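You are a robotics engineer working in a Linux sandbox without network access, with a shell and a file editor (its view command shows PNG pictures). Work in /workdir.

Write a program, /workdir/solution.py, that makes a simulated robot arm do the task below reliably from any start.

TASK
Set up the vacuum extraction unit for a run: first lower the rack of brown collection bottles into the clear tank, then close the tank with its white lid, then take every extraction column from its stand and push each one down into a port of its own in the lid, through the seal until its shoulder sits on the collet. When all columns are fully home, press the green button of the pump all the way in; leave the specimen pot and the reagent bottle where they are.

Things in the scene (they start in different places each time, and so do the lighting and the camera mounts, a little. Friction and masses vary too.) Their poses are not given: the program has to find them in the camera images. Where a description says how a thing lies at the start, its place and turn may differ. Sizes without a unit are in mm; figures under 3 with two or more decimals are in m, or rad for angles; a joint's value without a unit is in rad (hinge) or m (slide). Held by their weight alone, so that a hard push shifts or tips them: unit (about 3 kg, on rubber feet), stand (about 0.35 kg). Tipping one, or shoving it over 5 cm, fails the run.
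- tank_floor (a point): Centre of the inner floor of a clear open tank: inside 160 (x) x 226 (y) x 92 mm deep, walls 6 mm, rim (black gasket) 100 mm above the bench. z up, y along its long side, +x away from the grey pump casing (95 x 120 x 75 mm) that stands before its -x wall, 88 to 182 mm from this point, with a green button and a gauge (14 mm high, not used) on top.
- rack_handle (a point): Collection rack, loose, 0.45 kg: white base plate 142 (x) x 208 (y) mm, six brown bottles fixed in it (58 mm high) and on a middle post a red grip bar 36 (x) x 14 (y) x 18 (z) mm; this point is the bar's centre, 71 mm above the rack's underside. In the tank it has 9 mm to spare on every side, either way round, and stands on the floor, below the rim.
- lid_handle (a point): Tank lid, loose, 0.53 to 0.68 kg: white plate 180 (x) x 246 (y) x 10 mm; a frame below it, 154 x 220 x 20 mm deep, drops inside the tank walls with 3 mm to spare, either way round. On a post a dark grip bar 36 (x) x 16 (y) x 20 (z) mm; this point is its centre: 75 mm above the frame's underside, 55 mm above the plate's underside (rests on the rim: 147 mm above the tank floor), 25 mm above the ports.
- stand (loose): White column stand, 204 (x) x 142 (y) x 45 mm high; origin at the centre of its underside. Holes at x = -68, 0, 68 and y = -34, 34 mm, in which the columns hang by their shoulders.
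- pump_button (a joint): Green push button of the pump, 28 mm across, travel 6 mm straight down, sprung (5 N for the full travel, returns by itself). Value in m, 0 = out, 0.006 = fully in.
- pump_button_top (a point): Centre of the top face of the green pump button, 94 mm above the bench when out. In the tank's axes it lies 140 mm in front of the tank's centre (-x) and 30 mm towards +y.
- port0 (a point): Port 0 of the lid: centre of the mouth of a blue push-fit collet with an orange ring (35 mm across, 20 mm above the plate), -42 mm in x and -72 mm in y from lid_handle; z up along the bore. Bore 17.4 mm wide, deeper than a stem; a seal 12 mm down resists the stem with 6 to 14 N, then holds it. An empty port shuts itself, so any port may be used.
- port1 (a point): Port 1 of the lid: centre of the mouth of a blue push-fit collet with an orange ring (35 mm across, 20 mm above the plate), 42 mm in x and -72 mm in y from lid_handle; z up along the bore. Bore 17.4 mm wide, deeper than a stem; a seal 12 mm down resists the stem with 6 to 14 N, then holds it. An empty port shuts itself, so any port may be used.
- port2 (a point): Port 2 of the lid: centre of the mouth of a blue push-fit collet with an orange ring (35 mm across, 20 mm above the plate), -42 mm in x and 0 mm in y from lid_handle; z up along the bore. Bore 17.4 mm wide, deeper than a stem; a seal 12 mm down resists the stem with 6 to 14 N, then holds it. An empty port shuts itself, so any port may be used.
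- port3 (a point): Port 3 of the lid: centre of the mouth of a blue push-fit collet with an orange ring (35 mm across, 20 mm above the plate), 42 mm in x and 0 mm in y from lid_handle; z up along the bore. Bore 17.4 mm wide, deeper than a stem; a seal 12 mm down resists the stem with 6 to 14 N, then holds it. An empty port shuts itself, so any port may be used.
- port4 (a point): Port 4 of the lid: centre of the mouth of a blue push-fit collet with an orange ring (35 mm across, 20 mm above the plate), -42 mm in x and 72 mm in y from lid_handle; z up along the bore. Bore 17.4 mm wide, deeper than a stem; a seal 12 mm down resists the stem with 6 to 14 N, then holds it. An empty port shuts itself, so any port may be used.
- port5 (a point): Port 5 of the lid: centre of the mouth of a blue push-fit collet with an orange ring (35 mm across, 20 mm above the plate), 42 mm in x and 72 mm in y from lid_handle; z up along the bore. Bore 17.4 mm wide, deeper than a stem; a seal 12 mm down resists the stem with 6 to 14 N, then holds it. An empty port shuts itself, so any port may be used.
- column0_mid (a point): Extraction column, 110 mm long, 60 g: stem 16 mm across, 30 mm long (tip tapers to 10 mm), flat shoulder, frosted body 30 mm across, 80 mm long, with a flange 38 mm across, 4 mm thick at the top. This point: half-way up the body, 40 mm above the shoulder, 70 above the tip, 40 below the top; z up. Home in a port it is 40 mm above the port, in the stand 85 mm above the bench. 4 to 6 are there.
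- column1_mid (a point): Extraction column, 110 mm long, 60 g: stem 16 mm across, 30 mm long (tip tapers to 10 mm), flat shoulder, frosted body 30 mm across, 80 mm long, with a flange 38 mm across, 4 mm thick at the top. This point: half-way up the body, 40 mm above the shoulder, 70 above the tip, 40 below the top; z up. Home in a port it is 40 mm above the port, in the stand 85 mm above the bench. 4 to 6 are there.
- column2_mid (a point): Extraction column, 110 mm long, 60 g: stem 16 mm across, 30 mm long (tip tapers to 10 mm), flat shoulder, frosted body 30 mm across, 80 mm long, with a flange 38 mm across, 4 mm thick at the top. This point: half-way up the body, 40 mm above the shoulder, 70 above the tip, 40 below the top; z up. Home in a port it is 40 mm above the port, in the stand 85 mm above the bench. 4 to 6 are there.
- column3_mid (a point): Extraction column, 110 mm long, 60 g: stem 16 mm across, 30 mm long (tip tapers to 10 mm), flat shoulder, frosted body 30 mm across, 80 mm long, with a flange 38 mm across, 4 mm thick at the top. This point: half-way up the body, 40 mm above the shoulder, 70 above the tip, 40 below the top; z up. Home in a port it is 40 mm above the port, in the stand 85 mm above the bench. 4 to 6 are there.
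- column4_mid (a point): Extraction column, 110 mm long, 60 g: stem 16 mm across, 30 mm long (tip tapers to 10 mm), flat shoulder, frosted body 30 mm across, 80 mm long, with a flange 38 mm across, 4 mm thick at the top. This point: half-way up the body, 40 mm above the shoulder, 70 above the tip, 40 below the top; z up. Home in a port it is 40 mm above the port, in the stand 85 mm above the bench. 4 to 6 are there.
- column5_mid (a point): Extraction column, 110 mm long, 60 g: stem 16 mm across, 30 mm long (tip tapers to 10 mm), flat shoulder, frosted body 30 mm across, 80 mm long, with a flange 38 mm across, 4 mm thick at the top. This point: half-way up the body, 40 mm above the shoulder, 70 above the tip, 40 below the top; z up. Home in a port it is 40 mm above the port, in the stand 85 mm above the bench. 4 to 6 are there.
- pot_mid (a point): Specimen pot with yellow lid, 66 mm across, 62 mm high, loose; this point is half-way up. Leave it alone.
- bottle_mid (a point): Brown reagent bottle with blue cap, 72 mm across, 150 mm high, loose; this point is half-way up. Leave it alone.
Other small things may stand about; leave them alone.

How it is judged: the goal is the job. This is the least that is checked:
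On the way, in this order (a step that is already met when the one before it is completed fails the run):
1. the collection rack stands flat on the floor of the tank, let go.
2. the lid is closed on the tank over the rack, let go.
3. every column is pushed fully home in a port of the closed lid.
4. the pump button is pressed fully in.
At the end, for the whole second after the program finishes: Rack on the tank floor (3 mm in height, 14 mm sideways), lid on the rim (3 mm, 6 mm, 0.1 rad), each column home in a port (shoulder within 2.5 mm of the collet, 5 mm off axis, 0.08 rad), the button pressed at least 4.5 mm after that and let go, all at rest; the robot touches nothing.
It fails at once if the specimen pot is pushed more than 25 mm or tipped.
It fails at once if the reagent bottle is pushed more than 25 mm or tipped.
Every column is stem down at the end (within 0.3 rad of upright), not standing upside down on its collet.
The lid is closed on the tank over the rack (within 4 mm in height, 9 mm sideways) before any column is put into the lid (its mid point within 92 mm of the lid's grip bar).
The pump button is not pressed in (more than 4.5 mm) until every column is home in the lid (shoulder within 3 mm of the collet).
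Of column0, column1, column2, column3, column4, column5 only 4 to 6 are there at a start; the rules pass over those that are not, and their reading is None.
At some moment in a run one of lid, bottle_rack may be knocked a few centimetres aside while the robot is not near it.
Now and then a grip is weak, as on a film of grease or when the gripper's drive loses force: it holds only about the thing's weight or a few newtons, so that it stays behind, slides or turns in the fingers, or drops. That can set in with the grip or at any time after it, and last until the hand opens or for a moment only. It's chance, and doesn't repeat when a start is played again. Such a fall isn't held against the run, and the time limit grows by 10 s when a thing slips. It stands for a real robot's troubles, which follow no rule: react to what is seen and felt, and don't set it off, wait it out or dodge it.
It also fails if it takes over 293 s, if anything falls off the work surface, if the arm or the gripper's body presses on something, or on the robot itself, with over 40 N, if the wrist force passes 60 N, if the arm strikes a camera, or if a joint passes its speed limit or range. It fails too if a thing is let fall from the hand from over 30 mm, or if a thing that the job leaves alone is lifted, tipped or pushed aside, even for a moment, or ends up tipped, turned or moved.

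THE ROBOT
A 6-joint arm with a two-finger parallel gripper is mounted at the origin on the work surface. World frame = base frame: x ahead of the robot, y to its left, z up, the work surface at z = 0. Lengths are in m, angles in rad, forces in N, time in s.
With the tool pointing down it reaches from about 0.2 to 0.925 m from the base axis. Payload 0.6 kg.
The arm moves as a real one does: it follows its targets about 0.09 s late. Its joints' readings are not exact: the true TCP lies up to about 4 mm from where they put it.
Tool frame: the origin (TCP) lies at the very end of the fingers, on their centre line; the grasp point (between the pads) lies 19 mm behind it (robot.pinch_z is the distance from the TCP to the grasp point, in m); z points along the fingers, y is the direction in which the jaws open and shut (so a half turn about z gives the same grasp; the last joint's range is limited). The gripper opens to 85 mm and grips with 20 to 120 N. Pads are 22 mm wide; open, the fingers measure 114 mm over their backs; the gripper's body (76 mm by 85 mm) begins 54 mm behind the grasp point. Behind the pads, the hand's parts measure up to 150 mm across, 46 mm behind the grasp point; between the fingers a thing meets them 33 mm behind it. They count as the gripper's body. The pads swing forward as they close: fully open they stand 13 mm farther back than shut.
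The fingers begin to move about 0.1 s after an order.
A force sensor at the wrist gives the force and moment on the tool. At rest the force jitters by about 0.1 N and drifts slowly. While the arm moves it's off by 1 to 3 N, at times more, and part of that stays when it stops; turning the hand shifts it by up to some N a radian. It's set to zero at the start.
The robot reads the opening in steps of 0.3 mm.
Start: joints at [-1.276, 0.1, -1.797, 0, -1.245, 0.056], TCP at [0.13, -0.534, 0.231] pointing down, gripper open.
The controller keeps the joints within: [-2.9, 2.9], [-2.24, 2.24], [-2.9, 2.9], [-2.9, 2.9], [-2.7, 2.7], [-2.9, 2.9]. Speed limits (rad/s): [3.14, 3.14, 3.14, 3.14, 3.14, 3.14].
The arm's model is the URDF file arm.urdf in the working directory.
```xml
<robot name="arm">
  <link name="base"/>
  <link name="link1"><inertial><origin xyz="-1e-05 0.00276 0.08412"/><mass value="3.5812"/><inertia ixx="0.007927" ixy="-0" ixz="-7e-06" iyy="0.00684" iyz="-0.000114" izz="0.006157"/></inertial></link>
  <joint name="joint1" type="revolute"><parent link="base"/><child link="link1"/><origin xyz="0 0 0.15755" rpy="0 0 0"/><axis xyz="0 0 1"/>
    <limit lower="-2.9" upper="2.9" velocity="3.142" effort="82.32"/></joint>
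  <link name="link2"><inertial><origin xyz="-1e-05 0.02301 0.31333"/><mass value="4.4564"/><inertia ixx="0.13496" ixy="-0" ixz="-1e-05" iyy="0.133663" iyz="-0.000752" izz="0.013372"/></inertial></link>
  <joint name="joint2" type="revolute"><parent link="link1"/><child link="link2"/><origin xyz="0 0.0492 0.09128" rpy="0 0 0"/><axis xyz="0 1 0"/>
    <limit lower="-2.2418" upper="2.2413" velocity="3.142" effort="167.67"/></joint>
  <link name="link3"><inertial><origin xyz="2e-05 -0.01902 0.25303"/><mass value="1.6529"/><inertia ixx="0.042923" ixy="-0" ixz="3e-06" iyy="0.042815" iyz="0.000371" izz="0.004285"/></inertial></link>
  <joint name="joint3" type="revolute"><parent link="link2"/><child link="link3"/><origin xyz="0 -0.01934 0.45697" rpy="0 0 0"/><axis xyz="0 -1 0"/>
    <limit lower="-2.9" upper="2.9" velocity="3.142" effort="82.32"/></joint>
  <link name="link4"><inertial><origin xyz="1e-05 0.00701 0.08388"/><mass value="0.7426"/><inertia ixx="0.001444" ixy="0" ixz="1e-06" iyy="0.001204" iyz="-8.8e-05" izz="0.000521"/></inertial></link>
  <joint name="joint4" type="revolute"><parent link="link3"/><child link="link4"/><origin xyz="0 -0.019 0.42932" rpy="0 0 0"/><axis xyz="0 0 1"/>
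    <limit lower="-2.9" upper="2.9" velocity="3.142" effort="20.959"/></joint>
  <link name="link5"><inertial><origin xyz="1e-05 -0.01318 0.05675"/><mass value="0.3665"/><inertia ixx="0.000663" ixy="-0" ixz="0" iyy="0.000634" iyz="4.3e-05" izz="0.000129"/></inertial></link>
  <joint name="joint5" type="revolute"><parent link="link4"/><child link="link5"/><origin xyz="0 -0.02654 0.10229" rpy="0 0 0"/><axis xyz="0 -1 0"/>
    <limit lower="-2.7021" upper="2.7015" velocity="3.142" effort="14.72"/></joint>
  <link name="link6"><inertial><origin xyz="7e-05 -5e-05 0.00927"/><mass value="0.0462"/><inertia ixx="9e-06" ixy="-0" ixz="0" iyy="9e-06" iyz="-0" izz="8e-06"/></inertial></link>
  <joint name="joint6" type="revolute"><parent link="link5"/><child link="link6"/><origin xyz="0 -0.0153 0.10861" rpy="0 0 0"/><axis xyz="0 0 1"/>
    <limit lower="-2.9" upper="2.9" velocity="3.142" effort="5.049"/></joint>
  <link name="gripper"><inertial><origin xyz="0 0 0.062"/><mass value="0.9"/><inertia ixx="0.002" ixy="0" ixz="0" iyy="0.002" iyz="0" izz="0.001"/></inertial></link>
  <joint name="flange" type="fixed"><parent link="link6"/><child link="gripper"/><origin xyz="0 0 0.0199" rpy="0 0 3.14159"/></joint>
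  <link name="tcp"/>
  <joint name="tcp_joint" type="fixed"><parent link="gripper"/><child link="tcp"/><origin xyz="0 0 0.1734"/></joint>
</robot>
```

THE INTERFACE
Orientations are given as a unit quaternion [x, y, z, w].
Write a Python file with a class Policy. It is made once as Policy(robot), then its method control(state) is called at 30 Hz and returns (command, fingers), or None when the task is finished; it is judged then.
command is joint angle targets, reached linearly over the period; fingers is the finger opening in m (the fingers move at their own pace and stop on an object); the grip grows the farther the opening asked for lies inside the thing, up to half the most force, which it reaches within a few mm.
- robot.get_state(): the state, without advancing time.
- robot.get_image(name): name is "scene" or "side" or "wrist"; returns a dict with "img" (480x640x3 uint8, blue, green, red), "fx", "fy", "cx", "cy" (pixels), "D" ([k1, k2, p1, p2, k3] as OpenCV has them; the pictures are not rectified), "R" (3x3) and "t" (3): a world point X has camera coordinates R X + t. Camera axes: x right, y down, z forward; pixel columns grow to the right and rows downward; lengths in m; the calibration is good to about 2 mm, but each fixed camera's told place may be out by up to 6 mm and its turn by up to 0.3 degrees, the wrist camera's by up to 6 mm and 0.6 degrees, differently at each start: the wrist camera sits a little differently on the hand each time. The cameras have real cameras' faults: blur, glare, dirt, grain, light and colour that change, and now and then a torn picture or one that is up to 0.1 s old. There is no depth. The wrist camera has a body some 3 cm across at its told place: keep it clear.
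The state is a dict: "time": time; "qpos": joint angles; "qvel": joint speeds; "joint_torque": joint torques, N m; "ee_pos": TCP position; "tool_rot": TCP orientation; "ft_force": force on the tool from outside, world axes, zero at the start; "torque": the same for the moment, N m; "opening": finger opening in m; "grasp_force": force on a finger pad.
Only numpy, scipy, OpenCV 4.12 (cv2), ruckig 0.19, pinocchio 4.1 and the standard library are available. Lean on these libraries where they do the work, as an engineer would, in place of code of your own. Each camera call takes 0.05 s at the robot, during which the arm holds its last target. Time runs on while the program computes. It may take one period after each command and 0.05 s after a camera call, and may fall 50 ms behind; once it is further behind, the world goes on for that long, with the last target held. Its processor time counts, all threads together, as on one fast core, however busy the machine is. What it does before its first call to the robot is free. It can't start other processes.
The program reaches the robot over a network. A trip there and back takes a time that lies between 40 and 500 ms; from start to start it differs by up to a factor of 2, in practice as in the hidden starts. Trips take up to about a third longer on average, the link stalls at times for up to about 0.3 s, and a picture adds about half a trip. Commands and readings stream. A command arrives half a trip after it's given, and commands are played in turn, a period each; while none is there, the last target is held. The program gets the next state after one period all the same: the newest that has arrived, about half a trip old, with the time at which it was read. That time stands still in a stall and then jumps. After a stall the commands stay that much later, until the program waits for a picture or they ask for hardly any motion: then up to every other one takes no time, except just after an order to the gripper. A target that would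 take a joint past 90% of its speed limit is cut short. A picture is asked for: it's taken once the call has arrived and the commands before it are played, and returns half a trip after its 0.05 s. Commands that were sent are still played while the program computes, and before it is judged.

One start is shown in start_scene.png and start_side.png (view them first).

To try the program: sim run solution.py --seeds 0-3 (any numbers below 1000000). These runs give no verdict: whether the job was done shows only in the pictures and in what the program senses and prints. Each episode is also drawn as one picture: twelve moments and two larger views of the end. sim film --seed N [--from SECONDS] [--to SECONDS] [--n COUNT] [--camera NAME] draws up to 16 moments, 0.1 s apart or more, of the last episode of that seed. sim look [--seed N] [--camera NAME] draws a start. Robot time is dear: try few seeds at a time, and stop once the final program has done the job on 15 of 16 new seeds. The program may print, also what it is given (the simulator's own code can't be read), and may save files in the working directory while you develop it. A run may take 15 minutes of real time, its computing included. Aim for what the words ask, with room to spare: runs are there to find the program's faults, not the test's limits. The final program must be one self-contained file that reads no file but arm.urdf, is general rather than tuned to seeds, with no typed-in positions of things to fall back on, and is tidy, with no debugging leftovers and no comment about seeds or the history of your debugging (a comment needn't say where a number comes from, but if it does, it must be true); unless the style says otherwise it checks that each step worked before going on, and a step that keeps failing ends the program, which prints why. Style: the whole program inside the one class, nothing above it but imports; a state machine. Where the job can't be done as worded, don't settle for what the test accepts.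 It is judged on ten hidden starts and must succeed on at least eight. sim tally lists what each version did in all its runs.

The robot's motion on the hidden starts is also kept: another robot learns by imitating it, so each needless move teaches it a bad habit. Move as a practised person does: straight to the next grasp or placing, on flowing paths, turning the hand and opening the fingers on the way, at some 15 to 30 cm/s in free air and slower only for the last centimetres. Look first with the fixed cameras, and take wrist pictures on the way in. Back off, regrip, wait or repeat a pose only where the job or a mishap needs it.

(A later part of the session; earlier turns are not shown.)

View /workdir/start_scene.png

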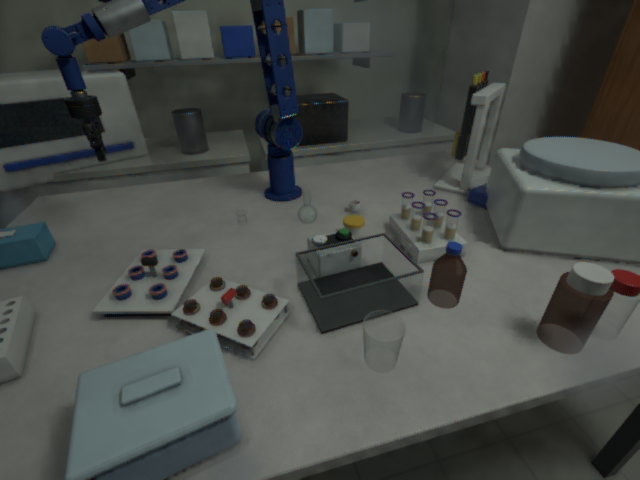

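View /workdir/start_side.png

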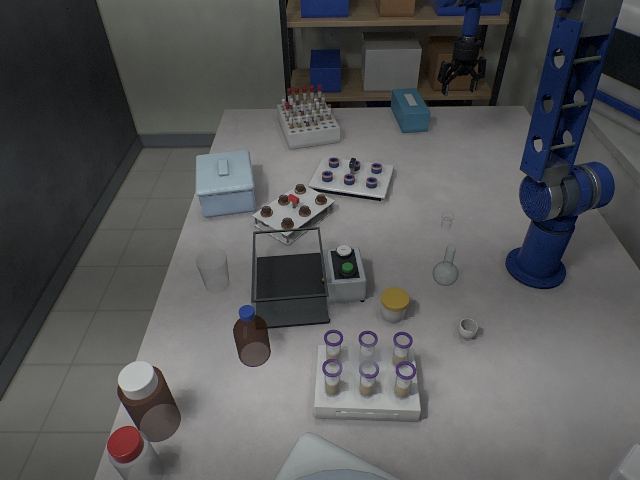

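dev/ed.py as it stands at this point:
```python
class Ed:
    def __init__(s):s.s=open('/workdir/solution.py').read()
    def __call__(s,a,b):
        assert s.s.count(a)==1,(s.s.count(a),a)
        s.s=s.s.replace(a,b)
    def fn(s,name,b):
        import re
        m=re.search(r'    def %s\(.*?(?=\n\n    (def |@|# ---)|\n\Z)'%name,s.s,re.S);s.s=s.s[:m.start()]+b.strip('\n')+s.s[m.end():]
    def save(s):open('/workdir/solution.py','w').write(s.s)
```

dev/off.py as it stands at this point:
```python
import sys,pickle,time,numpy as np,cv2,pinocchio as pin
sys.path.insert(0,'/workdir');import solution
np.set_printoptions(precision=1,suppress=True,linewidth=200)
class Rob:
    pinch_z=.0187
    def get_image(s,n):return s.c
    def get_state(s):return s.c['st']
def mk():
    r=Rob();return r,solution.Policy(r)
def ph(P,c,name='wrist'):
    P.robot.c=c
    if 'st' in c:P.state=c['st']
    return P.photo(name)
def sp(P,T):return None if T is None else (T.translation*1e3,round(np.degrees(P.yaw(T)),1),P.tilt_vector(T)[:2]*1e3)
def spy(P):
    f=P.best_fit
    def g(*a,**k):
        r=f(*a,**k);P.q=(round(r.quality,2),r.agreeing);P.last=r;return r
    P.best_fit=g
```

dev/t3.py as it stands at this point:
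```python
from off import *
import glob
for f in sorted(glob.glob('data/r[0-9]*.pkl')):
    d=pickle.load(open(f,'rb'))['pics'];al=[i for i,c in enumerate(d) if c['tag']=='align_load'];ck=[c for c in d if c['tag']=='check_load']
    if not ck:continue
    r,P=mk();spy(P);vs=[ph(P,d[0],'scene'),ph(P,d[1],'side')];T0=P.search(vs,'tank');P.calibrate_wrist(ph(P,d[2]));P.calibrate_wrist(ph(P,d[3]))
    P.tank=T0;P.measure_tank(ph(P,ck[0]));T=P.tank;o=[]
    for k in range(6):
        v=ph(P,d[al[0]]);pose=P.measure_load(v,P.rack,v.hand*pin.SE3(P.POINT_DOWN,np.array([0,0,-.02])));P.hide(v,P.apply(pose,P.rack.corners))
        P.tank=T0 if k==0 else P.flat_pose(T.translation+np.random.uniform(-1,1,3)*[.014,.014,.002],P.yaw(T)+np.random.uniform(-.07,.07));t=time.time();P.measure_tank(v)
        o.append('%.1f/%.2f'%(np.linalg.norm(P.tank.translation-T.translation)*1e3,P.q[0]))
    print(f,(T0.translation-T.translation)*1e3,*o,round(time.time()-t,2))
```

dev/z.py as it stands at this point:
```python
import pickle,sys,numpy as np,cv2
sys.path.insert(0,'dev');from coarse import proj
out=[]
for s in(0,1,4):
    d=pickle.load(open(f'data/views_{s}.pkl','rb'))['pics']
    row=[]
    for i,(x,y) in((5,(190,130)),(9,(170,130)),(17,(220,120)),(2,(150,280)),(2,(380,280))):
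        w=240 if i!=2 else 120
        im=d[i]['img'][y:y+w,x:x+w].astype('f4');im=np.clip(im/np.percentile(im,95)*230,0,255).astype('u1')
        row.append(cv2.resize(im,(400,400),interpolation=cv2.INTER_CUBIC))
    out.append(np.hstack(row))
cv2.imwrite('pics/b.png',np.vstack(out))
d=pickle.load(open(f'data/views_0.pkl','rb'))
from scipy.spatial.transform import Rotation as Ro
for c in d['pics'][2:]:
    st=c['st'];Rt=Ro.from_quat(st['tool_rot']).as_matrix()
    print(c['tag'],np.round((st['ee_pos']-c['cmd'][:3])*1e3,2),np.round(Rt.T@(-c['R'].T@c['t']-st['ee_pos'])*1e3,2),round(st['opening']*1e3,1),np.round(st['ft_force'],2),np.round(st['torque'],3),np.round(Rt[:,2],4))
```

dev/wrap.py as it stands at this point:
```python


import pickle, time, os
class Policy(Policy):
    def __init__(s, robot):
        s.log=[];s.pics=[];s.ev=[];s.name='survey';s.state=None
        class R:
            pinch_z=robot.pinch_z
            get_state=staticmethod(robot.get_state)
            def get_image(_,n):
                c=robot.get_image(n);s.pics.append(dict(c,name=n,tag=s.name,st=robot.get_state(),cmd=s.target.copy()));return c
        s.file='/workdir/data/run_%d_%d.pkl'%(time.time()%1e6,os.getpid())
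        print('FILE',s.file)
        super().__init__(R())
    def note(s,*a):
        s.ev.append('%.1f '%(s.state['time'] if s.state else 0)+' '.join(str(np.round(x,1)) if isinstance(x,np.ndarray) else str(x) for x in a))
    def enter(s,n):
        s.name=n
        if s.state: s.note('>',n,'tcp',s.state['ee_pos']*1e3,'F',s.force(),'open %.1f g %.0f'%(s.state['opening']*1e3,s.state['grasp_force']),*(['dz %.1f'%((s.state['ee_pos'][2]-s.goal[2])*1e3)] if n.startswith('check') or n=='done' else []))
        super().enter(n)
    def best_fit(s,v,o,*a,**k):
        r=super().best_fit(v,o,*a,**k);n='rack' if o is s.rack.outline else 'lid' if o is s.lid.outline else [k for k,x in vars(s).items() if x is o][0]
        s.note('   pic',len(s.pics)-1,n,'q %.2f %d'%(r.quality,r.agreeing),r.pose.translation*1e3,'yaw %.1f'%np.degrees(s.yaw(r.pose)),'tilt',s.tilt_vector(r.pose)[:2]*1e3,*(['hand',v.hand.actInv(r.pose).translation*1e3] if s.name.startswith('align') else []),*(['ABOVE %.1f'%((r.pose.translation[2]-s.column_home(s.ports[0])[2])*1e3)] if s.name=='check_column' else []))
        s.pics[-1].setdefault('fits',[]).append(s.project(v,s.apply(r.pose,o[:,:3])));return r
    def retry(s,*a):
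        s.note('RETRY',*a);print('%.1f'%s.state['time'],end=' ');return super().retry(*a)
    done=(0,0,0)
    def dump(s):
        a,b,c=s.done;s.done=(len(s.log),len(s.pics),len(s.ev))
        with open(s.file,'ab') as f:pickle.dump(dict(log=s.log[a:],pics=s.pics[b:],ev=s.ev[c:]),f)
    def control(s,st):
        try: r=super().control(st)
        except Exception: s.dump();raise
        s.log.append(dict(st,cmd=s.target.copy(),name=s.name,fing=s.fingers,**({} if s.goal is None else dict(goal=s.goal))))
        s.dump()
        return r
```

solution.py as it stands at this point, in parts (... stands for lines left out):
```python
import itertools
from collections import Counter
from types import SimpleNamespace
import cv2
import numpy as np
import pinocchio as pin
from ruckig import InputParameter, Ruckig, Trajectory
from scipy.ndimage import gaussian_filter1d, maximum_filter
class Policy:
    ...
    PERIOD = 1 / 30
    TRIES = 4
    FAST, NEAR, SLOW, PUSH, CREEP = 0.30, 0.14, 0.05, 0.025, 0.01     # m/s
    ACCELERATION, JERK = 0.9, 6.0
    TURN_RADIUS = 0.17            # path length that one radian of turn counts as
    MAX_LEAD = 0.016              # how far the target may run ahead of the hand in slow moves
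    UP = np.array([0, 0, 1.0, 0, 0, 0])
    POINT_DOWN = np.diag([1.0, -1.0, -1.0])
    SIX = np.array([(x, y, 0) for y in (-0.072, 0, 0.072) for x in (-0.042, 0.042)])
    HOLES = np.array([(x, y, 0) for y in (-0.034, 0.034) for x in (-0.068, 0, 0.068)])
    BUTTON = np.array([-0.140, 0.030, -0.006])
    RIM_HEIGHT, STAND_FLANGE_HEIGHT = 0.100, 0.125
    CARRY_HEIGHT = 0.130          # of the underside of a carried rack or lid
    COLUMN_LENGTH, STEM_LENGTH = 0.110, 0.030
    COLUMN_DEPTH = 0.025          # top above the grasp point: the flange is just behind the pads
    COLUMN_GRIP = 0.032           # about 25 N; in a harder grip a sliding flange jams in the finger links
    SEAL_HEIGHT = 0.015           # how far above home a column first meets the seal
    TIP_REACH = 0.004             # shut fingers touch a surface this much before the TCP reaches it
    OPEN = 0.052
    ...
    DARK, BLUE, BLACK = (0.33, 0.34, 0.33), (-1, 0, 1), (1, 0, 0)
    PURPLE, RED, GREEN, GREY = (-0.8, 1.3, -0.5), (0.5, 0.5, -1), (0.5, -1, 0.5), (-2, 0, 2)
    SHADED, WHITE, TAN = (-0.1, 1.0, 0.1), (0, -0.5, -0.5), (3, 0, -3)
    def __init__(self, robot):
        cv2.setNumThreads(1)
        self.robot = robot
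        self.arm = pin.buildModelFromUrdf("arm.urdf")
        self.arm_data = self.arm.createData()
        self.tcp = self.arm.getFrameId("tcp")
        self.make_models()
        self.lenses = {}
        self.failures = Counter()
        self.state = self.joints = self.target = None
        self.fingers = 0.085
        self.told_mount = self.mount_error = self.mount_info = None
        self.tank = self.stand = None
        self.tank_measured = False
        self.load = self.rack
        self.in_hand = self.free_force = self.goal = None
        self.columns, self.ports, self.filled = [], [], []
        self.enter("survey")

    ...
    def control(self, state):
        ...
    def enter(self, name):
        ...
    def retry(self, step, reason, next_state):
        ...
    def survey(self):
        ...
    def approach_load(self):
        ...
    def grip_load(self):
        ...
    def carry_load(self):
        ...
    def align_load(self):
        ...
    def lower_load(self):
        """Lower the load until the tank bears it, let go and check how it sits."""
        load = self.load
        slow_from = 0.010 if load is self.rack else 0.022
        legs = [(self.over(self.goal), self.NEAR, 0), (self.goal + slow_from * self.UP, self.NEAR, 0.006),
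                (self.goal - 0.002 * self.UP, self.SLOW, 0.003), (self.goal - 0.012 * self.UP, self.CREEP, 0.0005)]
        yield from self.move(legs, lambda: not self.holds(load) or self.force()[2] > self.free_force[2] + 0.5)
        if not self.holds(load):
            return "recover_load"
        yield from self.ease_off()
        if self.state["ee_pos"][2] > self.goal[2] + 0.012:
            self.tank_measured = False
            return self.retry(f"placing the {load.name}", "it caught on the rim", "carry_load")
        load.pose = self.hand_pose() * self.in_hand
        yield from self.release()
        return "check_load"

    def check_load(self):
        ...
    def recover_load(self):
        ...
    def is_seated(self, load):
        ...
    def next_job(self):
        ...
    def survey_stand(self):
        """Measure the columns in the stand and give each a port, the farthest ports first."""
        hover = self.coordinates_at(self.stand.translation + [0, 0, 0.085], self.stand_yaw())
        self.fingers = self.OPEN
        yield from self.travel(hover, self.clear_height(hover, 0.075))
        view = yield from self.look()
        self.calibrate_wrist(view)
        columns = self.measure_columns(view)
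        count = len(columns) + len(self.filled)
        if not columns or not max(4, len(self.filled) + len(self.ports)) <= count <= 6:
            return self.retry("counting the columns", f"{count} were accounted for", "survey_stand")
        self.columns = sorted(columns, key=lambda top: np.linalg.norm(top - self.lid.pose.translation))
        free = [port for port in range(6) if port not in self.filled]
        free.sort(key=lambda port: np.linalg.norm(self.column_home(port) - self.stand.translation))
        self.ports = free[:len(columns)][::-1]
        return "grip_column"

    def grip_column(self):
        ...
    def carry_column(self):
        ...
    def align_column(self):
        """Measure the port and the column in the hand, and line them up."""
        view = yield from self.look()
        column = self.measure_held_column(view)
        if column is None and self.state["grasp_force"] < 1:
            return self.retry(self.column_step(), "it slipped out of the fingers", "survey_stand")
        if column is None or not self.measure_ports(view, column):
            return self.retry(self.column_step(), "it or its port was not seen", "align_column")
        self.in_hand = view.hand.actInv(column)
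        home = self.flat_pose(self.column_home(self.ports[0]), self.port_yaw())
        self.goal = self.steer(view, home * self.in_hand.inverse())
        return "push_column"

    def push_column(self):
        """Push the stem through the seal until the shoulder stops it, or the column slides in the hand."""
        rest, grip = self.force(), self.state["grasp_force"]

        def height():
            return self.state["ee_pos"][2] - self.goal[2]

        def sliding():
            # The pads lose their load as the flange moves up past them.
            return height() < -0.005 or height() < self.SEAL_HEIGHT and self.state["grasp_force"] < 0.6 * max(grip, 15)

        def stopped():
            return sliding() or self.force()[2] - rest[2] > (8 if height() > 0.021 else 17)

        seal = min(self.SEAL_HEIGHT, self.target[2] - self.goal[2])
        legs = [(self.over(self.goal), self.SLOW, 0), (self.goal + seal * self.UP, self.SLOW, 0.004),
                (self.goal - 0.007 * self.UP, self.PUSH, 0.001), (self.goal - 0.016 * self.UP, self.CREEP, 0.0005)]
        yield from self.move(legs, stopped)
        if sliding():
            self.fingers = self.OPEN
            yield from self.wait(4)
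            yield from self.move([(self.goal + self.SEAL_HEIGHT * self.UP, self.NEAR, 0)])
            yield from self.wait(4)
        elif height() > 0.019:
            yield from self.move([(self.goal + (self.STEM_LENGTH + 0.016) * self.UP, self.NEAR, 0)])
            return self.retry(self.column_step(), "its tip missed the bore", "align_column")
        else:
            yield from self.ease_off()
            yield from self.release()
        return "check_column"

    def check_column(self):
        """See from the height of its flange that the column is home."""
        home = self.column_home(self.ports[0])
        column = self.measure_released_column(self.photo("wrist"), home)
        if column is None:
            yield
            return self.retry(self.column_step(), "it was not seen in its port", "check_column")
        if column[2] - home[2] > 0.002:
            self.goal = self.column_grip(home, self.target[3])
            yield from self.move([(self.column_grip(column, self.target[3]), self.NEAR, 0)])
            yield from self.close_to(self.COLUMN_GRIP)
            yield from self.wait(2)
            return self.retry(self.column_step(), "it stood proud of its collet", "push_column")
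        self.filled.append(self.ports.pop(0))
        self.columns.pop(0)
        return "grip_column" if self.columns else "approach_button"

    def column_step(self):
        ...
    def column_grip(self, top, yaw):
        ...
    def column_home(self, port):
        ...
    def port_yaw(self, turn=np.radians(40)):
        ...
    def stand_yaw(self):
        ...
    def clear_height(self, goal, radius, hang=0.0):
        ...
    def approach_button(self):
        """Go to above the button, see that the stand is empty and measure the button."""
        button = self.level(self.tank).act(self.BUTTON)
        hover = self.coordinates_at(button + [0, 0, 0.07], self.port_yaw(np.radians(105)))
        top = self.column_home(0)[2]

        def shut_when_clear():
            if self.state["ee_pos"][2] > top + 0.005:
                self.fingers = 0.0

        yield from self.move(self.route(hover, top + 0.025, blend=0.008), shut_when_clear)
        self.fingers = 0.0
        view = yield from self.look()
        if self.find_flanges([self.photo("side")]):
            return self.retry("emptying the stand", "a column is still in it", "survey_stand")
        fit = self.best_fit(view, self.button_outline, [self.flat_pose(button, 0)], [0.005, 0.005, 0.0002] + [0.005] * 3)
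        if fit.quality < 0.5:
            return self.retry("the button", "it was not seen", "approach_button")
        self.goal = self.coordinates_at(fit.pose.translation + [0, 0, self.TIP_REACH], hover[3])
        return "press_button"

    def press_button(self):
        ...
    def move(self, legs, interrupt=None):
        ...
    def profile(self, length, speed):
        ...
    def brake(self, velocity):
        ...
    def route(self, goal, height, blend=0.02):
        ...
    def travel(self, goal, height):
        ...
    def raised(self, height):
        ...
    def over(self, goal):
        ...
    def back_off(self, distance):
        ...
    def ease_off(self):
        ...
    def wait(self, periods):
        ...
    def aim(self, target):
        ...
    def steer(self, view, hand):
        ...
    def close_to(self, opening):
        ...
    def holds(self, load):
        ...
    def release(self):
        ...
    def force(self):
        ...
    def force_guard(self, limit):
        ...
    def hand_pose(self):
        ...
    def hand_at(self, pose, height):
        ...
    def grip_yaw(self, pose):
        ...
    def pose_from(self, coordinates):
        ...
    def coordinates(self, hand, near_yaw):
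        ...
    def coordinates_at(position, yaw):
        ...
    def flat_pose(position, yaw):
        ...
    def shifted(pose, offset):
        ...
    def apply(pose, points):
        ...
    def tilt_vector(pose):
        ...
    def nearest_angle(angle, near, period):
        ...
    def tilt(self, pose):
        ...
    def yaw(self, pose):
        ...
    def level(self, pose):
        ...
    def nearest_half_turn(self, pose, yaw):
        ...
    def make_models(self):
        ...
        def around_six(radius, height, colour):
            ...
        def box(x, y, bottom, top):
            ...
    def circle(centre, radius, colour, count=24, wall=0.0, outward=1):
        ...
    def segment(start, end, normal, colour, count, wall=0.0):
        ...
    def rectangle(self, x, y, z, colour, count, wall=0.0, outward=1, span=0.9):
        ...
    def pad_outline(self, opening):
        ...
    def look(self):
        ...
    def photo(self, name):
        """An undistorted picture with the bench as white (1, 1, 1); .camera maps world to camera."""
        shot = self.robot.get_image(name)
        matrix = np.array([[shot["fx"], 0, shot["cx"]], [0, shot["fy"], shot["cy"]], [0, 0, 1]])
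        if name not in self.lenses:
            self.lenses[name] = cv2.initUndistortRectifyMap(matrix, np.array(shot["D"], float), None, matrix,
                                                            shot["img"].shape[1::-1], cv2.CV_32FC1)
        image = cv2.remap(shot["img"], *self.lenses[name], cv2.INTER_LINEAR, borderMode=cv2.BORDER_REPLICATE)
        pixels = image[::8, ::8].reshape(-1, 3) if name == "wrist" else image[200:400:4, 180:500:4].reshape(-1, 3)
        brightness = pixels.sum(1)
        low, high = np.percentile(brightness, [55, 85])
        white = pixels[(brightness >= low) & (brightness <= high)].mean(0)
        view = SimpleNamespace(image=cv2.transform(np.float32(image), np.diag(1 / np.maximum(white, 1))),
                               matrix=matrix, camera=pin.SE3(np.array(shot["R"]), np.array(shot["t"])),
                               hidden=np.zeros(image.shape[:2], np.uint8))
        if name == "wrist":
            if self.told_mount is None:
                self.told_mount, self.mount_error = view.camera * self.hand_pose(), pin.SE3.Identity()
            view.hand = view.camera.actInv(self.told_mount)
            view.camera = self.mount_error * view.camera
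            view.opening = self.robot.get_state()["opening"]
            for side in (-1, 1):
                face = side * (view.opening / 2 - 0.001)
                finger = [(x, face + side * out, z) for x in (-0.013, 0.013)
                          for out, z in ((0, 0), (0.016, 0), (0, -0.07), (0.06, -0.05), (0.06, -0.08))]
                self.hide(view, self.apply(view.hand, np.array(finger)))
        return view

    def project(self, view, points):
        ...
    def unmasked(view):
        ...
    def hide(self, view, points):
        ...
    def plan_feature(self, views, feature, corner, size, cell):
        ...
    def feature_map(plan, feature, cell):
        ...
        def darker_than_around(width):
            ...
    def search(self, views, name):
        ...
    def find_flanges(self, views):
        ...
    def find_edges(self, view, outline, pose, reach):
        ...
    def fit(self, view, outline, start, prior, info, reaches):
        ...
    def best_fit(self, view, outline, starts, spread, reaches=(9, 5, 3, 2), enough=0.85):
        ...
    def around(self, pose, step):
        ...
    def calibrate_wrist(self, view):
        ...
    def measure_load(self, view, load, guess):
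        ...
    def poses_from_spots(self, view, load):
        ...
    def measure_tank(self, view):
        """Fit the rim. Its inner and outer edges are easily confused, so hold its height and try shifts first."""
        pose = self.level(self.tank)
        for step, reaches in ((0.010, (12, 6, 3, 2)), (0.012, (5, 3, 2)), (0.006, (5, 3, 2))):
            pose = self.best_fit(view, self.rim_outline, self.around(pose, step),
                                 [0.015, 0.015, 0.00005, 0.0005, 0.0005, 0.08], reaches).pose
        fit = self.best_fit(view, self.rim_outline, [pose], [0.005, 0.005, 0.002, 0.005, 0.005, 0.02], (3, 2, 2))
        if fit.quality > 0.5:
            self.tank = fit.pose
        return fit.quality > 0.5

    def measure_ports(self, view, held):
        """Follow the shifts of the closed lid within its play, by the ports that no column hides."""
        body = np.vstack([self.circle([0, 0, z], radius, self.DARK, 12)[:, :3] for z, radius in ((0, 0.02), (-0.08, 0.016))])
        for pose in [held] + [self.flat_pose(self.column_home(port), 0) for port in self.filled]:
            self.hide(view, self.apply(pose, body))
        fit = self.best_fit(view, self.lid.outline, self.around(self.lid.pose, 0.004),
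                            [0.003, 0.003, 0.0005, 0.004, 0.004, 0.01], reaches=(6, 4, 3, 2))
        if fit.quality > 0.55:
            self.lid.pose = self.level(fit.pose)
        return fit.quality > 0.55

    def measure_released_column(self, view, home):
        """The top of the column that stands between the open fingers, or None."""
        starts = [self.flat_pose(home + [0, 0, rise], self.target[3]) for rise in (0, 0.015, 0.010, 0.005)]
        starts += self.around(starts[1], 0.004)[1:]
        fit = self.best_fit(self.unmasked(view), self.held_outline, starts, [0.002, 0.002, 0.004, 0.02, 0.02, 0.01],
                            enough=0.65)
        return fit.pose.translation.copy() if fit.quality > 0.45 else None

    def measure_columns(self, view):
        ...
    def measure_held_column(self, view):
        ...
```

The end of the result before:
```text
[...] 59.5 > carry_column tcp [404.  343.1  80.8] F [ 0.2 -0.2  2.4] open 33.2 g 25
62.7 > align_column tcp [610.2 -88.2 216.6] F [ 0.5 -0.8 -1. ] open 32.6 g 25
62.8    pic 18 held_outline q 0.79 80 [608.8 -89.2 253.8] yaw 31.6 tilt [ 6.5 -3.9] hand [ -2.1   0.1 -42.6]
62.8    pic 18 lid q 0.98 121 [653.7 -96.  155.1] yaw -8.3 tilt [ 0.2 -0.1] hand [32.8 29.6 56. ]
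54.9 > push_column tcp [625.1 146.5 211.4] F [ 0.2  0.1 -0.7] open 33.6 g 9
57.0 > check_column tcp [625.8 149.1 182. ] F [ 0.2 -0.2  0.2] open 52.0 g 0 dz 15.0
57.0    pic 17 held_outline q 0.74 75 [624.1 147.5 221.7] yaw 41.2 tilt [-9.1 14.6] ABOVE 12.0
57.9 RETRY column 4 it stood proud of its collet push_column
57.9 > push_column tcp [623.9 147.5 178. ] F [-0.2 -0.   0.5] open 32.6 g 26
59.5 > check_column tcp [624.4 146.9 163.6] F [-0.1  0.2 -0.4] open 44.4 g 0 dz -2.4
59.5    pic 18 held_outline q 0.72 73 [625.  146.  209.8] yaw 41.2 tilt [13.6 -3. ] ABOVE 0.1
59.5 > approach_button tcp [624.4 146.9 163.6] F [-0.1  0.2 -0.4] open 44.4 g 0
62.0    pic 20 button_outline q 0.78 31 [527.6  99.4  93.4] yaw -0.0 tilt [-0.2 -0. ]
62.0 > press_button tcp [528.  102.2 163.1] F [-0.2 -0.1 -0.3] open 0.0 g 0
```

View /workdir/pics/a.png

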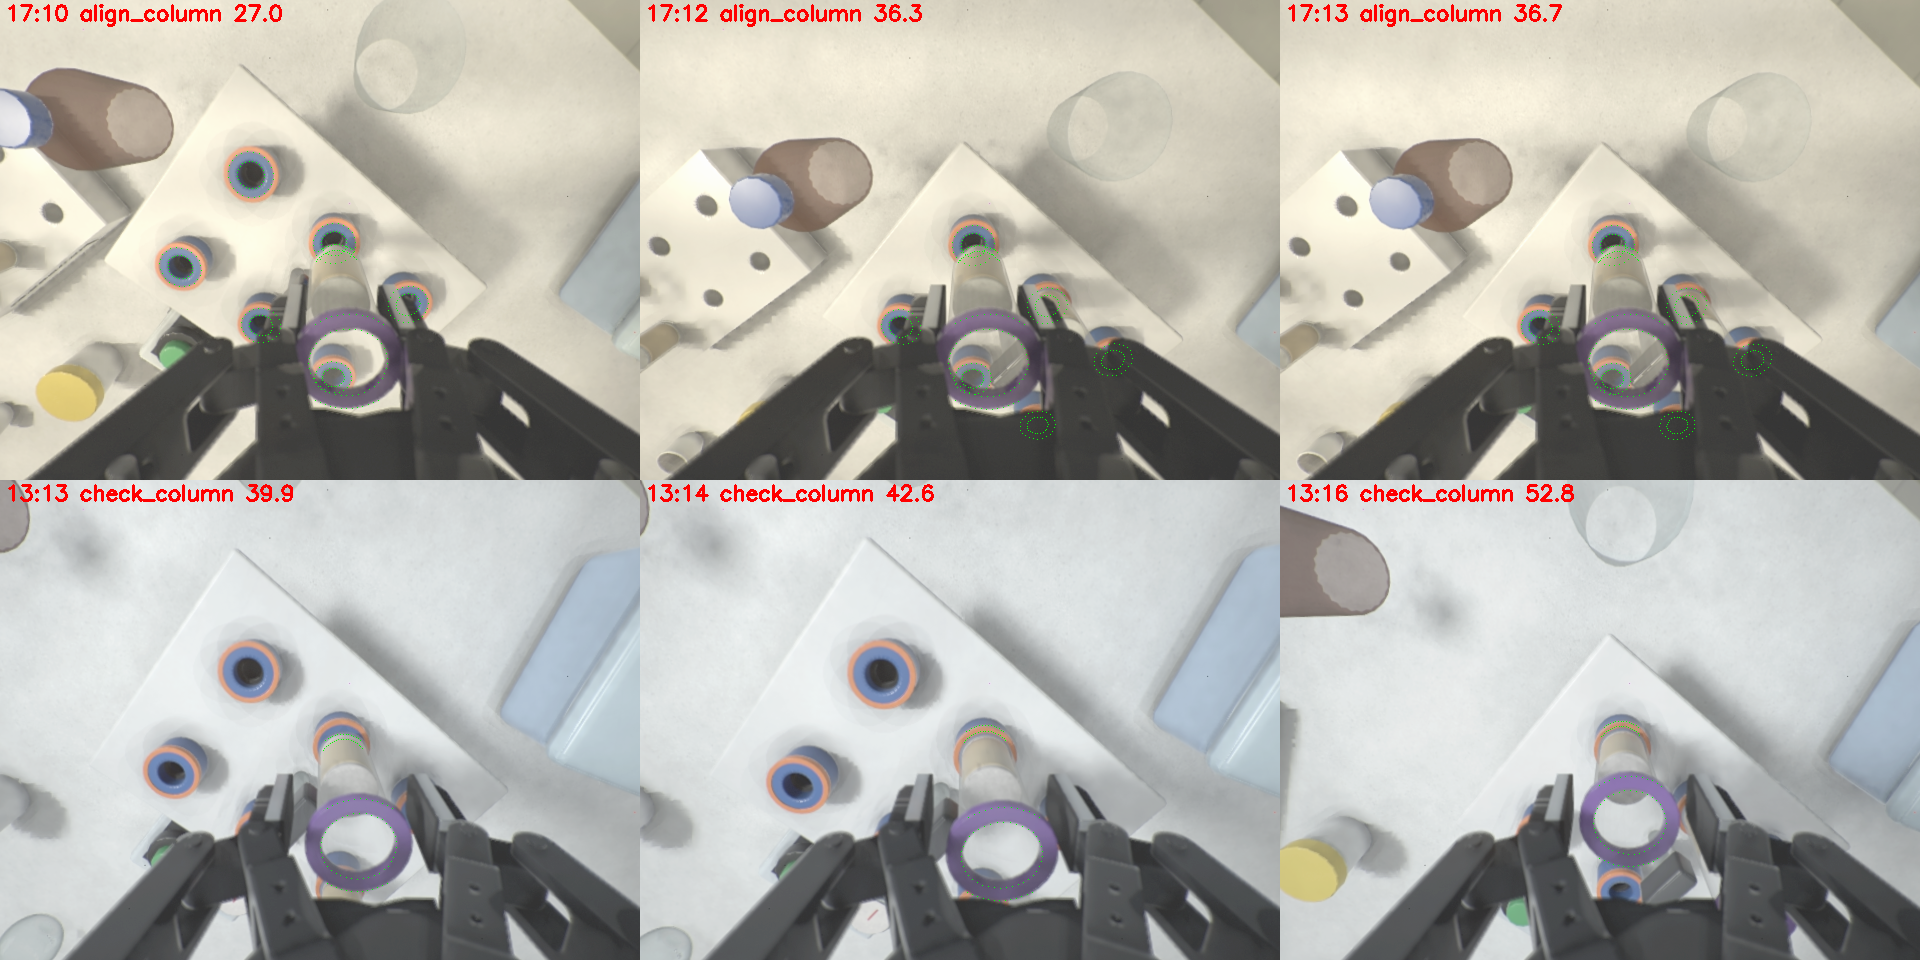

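```bash
cd /workdir; cat > dev/e5.py <<'E'
from ed import Ed
r=Ed()
r('TRIES = 4','TRIES = 5')
r('''                self.hide(view, self.apply(view.hand, np.array(finger)))
''','''                self.hide(view, self.apply(view.hand, np.array(finger)))
            palm = itertools.product((-0.040, 0.038), (-0.045, 0.045), (-0.073, -0.1))
            self.hide(view, self.apply(view.hand, np.array(list(palm))))
''')
r('''        body = np.vstack([self.circle([0, 0, z], radius, self.DARK, 12)[:, :3] for z, radius in ((0, 0.02), (-0.08, 0.016))])
''','''        sections = ((0, 0.020), (-0.080, 0.016), (-self.COLUMN_LENGTH, 0.006))
        body = np.vstack([self.circle([0, 0, z], radius, self.DARK, 12)[:, :3] for z, radius in sections])
''')
r('''        if fit.quality > 0.55:
            self.lid.pose = self.level(fit.pose)
        return fit.quality > 0.55''','''        if fit.quality > 0.5:
            self.lid.pose = self.level(fit.pose)
        return fit.quality > 0.5''')
r('''        if column is None or not self.measure_ports(view, column):
            return self.retry(self.column_step(), "it or its port was not seen", "align_column")
''','''        if column is None:
            return self.retry(self.column_step(), "it was not seen in the hand", "align_column")
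        # If a second picture does not show the port either, its last known place will do: the push is guarded.
        if not self.measure_ports(view, column) and not self.failures[self.column_step()]:
            return self.retry(self.column_step(), "its port was not seen", "align_column")
''')
r('''        yield from self.move(legs, stopped)
        if sliding():''','''        at_stop = yield from self.move(legs, stopped)
        if sliding():''')
r('''        else:
            yield from self.ease_off()
            yield from self.release()
        return "check_column"
''','''        else:
            felt_home = at_stop and height() < 0.0005
            yield from self.ease_off()
            yield from self.release()
            if felt_home:
                return self.next_column()
        return "check_column"
''')
r('"""See from the height of its flange that the column is home."""','"""The push ended in doubt: see how high the column stands, and take it again if it is not home."""')
r('''        self.filled.append(self.ports.pop(0))
''','''        return self.next_column()

    def next_column(self):
        self.filled.append(self.ports.pop(0))
''')
r('''        column = self.measure_released_column(self.photo("wrist"), home)
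        if column is None:
            yield
''','''        column = self.measure_released_column((yield from self.look()), home)
        if column is None:
''')
r('''            yield from self.move([(self.goal + self.SEAL_HEIGHT * self.UP, self.NEAR, 0)])
            yield from self.wait(4)
''','''            yield from self.move([(self.goal + self.SEAL_HEIGHT * self.UP, self.NEAR, 0)])
''')
r('''        fit = self.best_fit(self.unmasked(view), self.held_outline, starts, [0.002, 0.002, 0.004, 0.02, 0.02, 0.01],
                            enough=0.65)
''','''        flange = self.held_outline[self.held_outline[:, 2] == 0]
        fit = self.best_fit(self.unmasked(view), flange, starts, [0.002, 0.002, 0.004, 0.01, 0.01, 0.01])
''')
r('''        if not columns or not max(4, len(self.filled) + len(self.ports)) <= count <= 6:
            return self.retry("counting the columns", f"{count} were accounted for", "survey_stand")
''','''        if not max(4, len(self.filled) + len(self.ports)) <= count <= 6:
            return self.retry("counting the columns", f"{count} were accounted for", "survey_stand")
        if not columns:
            self.stand_empty = True
            return "approach_button"
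''')
r('if self.find_flanges([self.photo("side")]):','if not self.stand_empty and self.find_flanges([self.photo("side")]):')
r('self.tank_measured = False\n        self.load','self.tank_measured = self.stand_empty = False\n        self.load')
r.save()
E
python3 dev/e5.py; sed -i "s/else \[k for k,x in vars(s).items() if x is o\]\[0\]/else ([k for k,x in vars(s).items() if x is o]+['flange'])[0]/; s/if n.startswith('check') or n=='done'/if s.goal is not None and n in('check_load','check_column','grip_column','approach_button')/" dev/wrap.py
cat > dev/t4.py <<'E'
from off import *
import glob,re
for f in sorted(glob.glob('data/r[0-9]*.pkl')):
    D=pickle.load(open(f,'rb'));d=D['pics'];r,P=mk();spy(P)
    for i in(2,3):P.calibrate_wrist(ph(P,d[i]))
    o=[]
    for e in D['ev']:
        m=re.search(r'pic (\d+) held_outline.*?\[(.*?)\].*ABOVE (\S+)',e)
        if m:
            c=d[int(m[1])];p=np.array(m[2].split(),float)/1e3;p[2]-=float(m[3])/1e3;P.target=c['cmd'];t=P.measure_released_column(ph(P,c),p+[.001,-.001,0]);o.append('%s>%.1f(%.2f)'%(m[3],(P.last.pose.translation[2]-p[2])*1e3,P.q[0]))
    if o:print(f,*o)
d=pickle.load(open('data/s0.pkl','rb'));r,P=mk()
ims=[cv2.resize(d['side']['img'][120:240,170:290],None,fx=6,fy=6),cv2.resize(d['scene']['img'][300:480,50:270],None,fx=4,fy=4)];cv2.imwrite('pics/b.png',np.hstack(ims))
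E
python3 dev/t4.py
```

View /workdir/pics/b.png

```text
data/r0.pkl -0.1>-0.4(0.91) -0.5>-0.9(0.88) -0.3>-0.3(0.80) -0.5>-0.8(0.95) -0.5>-0.8(0.80) 0.1>-0.4(0.76)
data/r1.pkl -0.5>-0.9(0.91) -0.8>-1.1(0.88) -0.3>-0.7(0.77) -0.6>-1.1(0.89) 0.8>0.5(0.82)
data/r11.pkl 0.1>-0.4(0.94) -0.0>-0.3(0.97) -0.1>-0.5(0.82) -0.1>-0.6(0.88) 0.0>-0.6(0.73) -0.3>-0.8(0.76)
data/r12.pkl -1.1>-1.2(0.89) -0.6>-0.8(0.98) -0.6>-1.0(0.91) -0.8>-1.3(0.89) -0.6>-0.4(0.76) 0.2>-0.1(0.82)
data/r13.pkl -0.5>-1.1(0.89) 13.8>15.0(0.95) 1.6>-0.7(0.91) 6.2>6.8(0.92) 0.9>-1.6(0.94) -0.6>-1.3(0.86) 0.0>-0.4(0.82)
data/r14.pkl -0.2>-0.9(0.91) 1.2>-0.7(0.82) -0.2>-1.1(1.00) 12.0>12.7(0.92) 0.1>-0.6(0.83)
data/r15.pkl 0.0>0.0(1.00) -0.7>-0.8(0.89) -0.3>-0.4(1.00) -0.4>-0.2(0.83) -0.3>-0.4(0.85)
data/r16.pkl -0.3>-0.8(1.00) -0.1>-0.3(0.85) -0.3>-0.7(0.98) -0.2>-0.8(0.76) 0.4>0.2(0.83)
data/r17.pkl -0.8>-1.3(0.89)
data/r18.pkl -0.3>-0.7(0.94) -0.8>-1.3(0.97) -0.6>-1.0(0.98) -0.7>-1.1(0.82) -0.2>-0.4(0.85)
data/r19.pkl -0.9>-1.6(0.92) -0.6>-1.2(0.83) -0.4>-1.4(0.80) -0.1>-1.0(0.77) -0.2>-0.4(0.68)
data/r2.pkl -0.8>-1.1(0.92) -0.6>-1.0(0.82) -0.8>-1.2(0.86) -0.3>-0.8(0.79) 0.4>0.1(0.70)
data/r5.pkl -0.8>-0.9(0.77) -0.6>-1.0(0.77) -1.0>-1.1(0.77) -1.1>-1.1(0.73) -1.0>-1.2(0.79) -0.1>-0.1(0.73)
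data/r6.pkl -0.4>-0.6(1.00) -0.4>-0.8(1.00) -0.8>-1.0(0.88) -0.3>-0.5(0.98) -0.2>-0.7(0.80) -0.6>-1.0(0.76)
data/r7.pkl -0.6>-1.1(0.86) -0.4>-0.6(0.97) -0.3>-0.6(0.80) -0.4>-0.9(0.83) 0.0>-0.4(0.85)
data/r8.pkl -0.4>-1.0(0.80) -0.4>-1.1(0.88) 0.1>-0.3(0.73) 0.3>-0.3(0.71)
```

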